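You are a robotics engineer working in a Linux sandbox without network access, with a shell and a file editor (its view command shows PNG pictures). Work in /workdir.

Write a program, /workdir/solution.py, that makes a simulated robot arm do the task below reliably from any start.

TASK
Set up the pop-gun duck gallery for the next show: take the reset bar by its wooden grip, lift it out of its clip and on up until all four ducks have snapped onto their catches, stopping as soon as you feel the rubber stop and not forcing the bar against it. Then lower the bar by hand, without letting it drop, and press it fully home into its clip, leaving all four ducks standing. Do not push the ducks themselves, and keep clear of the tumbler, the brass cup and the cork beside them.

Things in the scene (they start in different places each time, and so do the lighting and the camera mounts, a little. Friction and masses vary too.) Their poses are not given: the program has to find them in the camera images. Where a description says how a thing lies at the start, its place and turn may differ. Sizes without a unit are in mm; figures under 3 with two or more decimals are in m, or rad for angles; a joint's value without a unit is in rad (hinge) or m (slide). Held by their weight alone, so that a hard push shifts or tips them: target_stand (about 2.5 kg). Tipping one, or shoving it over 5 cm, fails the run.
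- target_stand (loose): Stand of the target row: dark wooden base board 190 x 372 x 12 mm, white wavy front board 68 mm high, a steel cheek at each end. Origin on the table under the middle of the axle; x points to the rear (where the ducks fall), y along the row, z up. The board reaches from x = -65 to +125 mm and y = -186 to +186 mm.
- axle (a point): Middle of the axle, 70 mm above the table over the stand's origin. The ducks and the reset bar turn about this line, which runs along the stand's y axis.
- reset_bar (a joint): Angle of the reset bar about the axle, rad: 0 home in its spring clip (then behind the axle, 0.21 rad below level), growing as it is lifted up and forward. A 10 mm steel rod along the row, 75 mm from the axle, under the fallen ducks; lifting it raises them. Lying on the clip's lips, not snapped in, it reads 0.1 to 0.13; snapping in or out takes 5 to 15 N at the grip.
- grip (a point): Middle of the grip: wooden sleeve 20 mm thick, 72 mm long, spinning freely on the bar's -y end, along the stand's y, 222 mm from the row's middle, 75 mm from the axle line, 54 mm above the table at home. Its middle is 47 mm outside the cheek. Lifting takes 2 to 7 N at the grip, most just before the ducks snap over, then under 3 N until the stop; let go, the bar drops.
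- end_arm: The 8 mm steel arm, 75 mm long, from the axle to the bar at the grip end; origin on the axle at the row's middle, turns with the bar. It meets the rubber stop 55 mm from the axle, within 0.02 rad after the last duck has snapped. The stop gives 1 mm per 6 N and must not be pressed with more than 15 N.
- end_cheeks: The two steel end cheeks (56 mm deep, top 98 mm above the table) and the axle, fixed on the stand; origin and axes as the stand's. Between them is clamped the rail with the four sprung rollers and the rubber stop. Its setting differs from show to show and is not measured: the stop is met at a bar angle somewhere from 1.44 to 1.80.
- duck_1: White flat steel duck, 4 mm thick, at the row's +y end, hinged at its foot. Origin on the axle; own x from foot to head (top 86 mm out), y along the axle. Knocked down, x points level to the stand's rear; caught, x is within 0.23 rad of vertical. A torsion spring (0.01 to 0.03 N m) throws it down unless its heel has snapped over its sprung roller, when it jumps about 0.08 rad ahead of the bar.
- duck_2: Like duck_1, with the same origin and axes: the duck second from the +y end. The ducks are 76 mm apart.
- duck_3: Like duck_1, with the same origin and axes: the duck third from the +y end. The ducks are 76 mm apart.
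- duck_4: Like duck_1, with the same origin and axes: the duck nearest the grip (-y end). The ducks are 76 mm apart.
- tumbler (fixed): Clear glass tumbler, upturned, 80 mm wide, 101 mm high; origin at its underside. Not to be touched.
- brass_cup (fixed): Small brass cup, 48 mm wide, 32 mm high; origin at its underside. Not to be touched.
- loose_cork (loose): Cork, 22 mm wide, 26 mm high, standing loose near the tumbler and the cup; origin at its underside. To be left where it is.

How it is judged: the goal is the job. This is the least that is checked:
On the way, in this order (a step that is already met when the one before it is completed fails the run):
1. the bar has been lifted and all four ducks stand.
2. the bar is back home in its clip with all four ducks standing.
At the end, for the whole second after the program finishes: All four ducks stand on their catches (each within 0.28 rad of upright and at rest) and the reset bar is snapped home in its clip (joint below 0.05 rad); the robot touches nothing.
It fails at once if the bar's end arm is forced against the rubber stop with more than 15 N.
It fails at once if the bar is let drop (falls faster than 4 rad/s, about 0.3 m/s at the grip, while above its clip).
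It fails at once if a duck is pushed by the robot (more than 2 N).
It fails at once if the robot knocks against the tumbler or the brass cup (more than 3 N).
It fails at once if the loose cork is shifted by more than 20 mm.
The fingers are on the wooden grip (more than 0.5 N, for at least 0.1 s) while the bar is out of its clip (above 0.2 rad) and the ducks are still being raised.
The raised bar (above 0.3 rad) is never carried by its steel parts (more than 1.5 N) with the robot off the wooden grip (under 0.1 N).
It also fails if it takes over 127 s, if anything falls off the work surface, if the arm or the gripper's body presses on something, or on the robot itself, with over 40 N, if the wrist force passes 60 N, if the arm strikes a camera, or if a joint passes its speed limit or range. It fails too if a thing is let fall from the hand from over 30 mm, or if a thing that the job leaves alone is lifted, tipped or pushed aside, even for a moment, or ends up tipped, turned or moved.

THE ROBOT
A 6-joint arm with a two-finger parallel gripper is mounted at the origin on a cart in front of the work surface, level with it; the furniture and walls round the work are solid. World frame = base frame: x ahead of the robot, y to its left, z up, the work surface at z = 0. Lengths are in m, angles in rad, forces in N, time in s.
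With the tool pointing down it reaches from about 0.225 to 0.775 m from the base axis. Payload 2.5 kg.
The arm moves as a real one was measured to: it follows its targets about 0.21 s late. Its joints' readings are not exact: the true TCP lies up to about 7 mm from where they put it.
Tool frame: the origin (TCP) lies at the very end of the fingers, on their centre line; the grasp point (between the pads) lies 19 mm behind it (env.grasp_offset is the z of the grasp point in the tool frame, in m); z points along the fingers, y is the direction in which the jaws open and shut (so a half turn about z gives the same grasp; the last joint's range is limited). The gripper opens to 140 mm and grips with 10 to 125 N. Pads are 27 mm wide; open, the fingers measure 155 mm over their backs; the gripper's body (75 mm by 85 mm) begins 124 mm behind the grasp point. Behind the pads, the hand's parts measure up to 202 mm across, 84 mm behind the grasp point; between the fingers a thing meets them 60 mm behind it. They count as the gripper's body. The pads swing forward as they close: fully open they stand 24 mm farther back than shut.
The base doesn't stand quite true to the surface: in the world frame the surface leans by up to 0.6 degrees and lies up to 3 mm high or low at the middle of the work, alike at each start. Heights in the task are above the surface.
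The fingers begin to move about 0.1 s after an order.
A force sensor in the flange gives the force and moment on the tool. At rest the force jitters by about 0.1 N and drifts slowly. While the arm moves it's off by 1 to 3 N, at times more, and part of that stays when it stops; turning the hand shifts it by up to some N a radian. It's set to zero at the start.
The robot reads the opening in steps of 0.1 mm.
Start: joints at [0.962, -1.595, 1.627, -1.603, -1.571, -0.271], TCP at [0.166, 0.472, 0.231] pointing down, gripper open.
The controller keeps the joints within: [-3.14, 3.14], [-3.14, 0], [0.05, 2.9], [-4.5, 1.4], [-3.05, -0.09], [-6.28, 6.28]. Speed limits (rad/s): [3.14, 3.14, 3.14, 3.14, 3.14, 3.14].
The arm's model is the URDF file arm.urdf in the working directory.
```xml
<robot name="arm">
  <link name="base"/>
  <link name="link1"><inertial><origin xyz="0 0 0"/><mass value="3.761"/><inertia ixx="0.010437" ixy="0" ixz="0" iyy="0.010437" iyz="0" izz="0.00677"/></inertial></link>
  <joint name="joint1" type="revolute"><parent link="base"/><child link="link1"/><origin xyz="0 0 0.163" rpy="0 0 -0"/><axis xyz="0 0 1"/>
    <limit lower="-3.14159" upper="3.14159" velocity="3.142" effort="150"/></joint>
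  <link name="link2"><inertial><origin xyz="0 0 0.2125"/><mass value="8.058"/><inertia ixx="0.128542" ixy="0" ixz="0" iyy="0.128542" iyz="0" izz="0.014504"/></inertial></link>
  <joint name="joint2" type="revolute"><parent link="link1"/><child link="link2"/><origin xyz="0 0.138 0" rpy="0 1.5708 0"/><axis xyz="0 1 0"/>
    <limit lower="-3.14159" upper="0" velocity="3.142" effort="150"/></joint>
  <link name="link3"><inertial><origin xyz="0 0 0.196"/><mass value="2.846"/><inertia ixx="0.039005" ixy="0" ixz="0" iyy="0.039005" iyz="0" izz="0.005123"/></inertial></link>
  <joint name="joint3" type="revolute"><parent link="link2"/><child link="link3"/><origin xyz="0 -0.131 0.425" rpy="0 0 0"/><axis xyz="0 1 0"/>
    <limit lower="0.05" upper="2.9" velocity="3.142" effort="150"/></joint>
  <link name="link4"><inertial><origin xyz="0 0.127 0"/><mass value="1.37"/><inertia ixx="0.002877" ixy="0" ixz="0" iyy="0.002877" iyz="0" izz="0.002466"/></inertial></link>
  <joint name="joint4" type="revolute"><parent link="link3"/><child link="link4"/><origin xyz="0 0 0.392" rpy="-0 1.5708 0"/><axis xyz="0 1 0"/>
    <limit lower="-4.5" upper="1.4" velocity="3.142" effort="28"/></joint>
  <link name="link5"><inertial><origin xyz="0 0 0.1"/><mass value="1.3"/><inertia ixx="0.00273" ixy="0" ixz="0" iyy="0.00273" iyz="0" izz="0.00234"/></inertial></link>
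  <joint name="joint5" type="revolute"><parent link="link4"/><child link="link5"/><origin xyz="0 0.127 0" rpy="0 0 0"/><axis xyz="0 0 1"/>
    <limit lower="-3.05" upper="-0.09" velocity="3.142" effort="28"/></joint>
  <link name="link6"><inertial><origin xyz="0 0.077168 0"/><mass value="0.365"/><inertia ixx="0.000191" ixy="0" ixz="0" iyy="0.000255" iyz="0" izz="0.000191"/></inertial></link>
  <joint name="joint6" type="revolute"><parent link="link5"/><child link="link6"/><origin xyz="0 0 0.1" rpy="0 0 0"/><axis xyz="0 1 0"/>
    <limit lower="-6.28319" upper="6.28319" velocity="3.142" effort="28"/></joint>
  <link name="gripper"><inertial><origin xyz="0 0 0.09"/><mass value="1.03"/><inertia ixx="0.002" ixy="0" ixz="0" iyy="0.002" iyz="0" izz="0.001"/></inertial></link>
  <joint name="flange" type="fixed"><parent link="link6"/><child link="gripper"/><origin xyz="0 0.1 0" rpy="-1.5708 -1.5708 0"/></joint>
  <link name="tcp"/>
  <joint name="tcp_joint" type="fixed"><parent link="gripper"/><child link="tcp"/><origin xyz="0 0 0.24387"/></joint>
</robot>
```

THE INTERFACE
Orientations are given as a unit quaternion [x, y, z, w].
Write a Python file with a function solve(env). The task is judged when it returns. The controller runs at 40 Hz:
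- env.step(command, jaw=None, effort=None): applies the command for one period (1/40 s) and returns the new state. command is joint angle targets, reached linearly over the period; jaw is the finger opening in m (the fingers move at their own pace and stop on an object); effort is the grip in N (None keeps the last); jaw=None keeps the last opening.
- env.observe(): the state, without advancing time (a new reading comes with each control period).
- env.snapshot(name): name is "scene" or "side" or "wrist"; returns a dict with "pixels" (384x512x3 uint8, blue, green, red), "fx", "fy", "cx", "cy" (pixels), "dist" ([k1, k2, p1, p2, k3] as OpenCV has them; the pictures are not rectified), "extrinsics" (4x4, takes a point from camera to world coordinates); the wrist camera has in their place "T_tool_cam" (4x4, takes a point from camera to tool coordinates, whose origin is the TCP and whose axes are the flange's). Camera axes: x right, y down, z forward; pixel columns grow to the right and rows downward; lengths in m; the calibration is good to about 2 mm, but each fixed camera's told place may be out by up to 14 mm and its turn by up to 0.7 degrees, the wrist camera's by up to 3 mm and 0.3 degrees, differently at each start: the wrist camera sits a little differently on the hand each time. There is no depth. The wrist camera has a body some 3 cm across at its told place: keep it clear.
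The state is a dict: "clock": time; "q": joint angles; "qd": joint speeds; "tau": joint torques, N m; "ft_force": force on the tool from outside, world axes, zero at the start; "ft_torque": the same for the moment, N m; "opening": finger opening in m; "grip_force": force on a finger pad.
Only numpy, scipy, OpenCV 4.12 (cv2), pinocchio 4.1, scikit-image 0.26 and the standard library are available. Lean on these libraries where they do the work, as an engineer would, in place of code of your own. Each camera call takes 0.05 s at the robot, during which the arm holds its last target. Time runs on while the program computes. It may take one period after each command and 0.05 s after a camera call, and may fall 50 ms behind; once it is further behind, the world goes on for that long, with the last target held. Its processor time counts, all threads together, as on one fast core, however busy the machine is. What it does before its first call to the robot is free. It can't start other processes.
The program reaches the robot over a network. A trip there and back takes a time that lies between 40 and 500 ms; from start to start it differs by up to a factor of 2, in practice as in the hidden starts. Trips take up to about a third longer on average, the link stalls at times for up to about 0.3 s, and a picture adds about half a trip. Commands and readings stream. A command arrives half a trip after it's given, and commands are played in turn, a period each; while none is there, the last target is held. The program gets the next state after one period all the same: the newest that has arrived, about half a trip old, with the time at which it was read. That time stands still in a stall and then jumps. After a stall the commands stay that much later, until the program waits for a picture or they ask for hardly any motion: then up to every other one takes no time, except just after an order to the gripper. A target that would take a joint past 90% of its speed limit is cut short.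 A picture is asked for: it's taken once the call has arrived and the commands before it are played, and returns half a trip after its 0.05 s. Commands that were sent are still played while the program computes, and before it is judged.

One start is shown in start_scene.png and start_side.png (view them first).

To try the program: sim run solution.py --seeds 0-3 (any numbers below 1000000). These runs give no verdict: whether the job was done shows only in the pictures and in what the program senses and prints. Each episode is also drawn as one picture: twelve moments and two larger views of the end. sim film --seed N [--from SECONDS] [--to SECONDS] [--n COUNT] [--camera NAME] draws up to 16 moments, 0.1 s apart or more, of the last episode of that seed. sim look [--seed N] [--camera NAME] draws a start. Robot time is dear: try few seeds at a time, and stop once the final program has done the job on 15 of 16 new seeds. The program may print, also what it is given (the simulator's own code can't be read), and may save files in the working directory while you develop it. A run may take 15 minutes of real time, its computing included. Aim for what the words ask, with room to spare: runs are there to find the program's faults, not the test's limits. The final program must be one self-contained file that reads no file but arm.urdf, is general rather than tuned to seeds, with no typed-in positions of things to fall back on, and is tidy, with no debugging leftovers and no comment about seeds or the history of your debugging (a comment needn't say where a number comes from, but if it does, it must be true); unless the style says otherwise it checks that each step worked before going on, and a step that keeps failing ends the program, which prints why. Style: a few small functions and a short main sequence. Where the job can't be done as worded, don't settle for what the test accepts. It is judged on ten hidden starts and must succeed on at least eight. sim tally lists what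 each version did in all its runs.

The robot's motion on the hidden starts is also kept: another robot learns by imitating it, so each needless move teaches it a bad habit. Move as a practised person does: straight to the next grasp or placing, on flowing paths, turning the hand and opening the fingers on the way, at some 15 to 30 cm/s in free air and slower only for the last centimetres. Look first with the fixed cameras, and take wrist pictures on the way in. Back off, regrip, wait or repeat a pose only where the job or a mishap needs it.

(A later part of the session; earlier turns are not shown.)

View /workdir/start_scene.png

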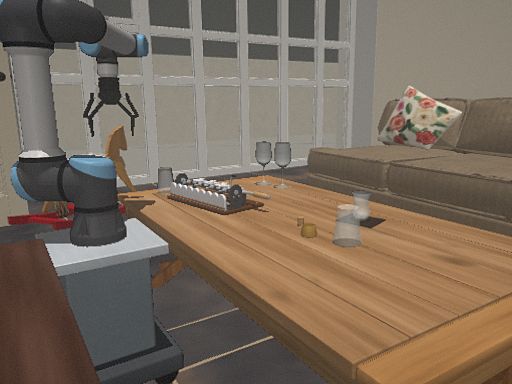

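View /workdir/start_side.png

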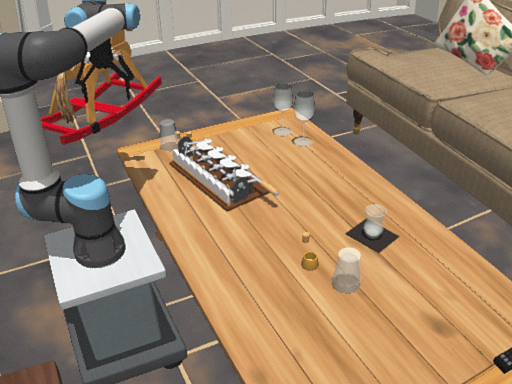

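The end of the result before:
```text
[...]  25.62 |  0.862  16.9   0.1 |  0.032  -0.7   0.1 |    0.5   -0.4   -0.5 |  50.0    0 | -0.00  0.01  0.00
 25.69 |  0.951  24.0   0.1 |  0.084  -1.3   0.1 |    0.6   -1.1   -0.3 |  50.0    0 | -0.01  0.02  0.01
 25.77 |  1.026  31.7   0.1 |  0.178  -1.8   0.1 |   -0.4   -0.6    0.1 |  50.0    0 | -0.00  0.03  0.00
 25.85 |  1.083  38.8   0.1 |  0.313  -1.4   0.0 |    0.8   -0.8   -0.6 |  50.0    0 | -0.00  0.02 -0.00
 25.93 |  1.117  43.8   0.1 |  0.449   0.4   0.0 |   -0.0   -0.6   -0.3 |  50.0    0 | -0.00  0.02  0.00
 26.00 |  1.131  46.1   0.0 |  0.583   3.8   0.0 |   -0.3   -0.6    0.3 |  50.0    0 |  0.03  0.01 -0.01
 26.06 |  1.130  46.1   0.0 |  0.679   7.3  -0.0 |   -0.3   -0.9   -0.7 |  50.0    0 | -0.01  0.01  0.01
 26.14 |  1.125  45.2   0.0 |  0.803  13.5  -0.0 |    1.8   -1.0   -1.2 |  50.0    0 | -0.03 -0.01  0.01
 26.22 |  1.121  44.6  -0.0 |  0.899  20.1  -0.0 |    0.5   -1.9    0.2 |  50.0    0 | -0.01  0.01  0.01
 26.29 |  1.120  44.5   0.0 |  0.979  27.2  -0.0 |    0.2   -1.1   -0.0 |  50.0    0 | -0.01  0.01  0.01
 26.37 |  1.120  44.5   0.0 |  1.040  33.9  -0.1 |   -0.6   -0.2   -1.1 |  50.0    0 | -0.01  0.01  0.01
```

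View /workdir/pics/film_10_0.png

```bash
cd /workdir; cat > shots.py <<'E'
import sys,pickle,cv2,numpy as np
log,shots,st=pickle.load(open(sys.argv[1],'rb'))
ims=[cv2.resize(c['pixels'] if n=='wrist' else c['pixels'][80:272,130:386],(1024,768),interpolation=cv2.INTER_CUBIC) for n,c,s,i in shots]
if len(ims)%2: ims.append(ims[0]*0)
cv2.imwrite('pics/m.png',np.vstack([np.hstack(ims[i:i+2]) for i in range(0,len(ims),2)]))
E
python3 shots.py data/run_70136597.pkl; cp data/run_70136597.pkl data/exp1.pkl
```

View /workdir/pics/m.png

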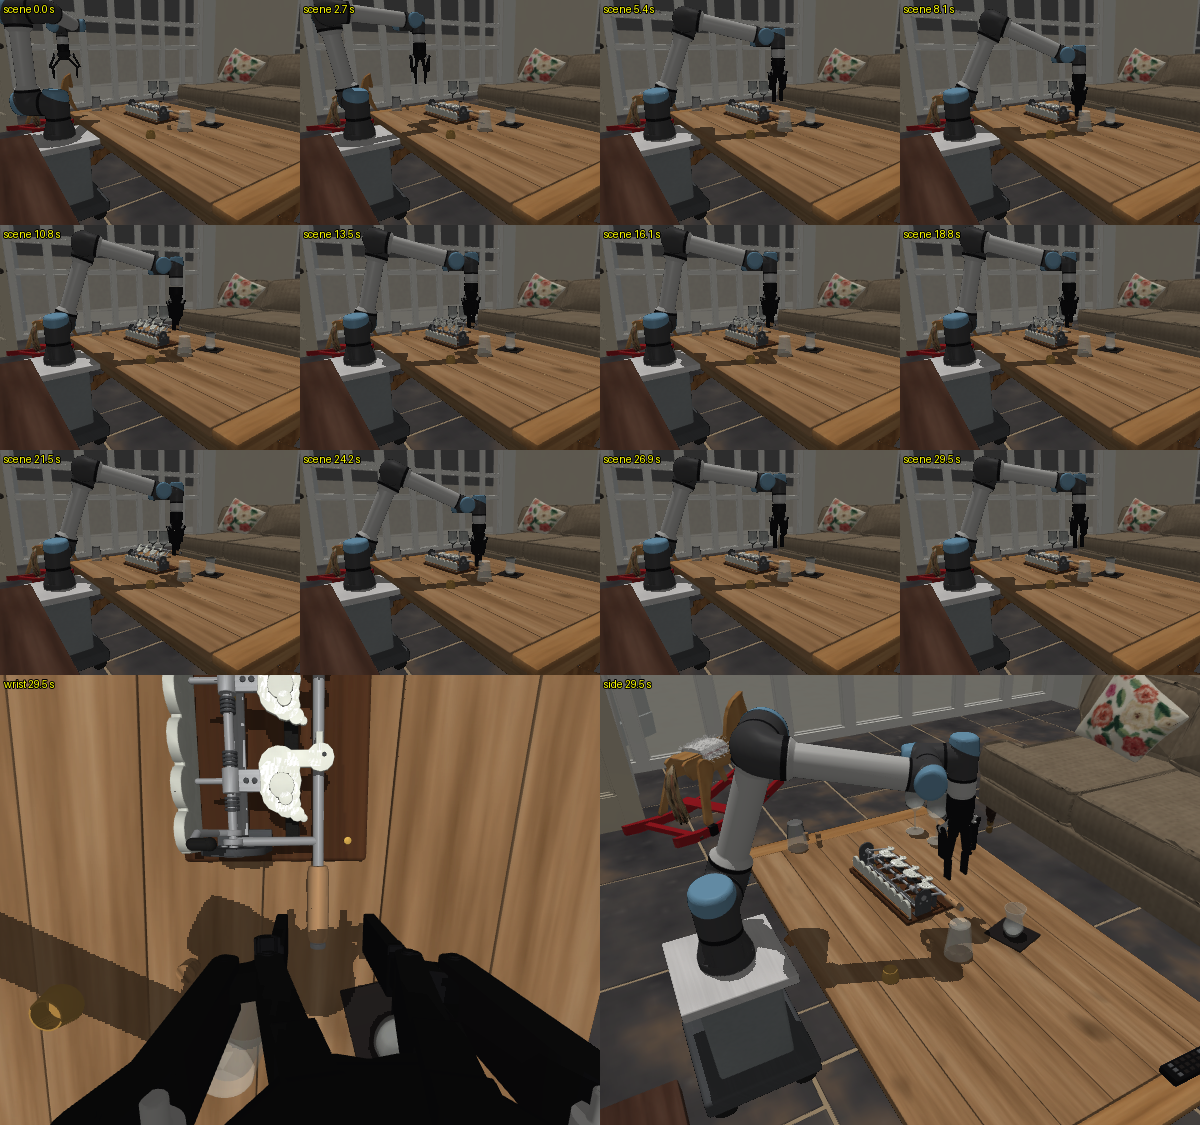

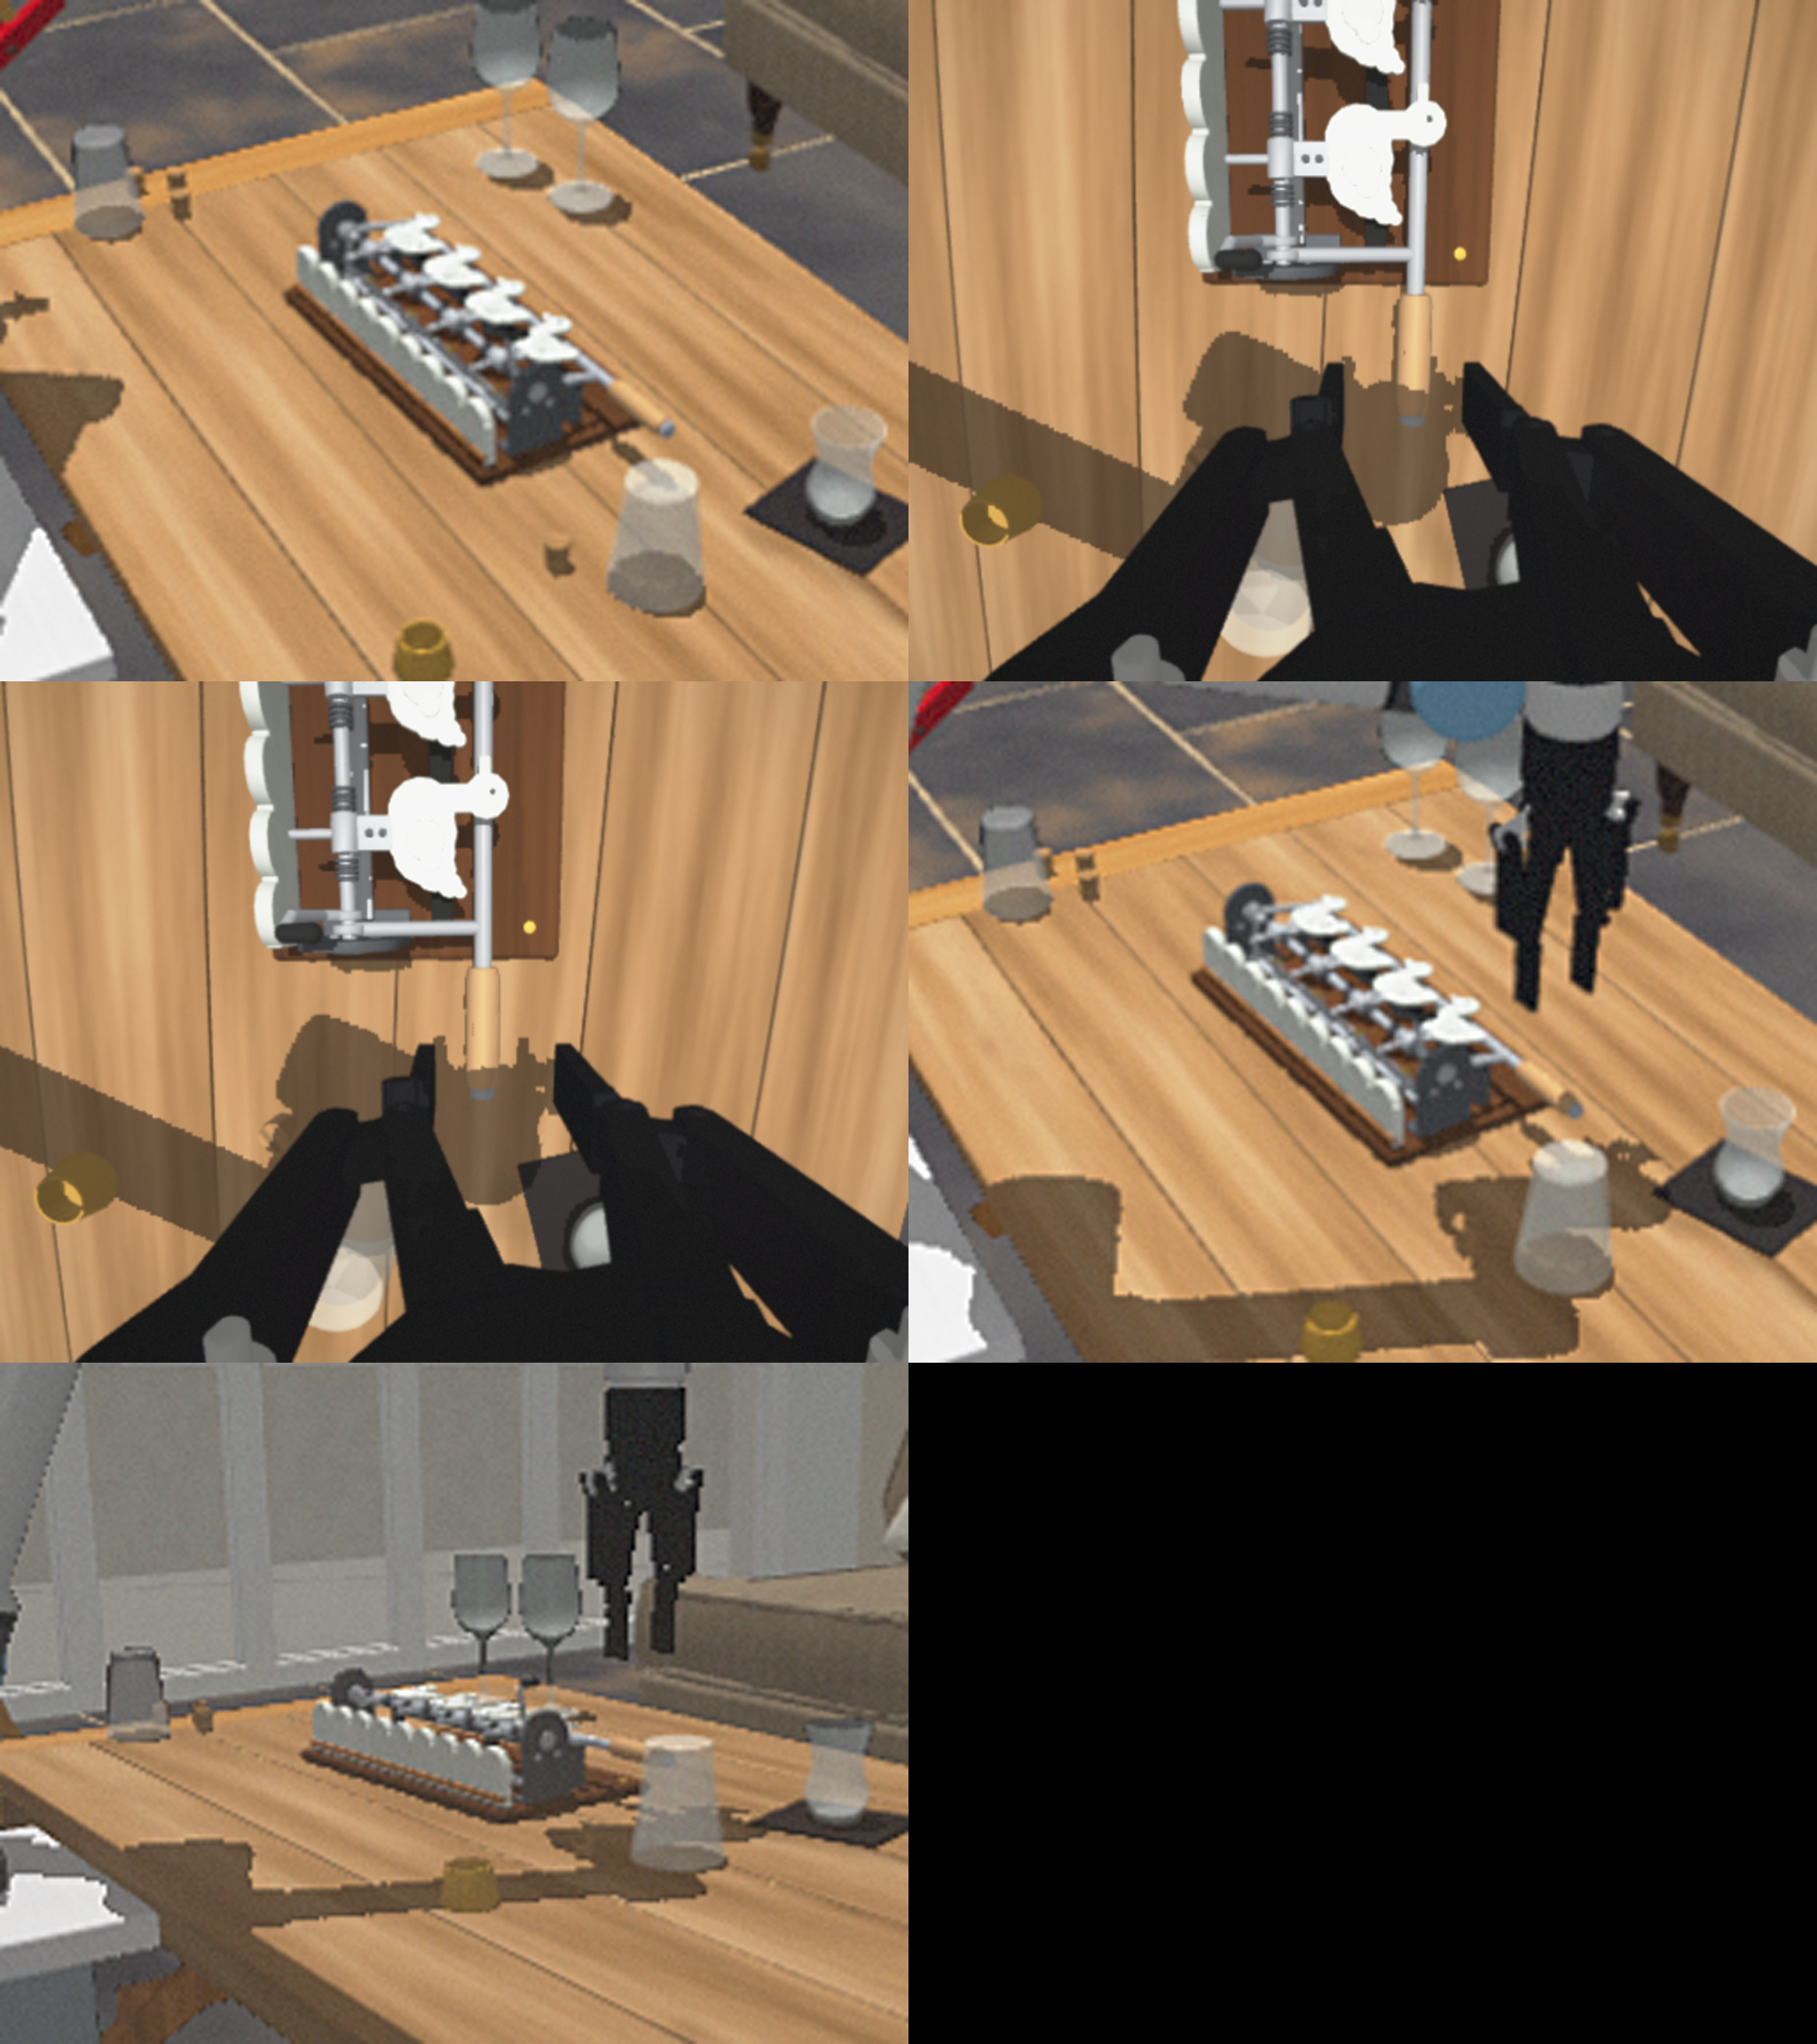

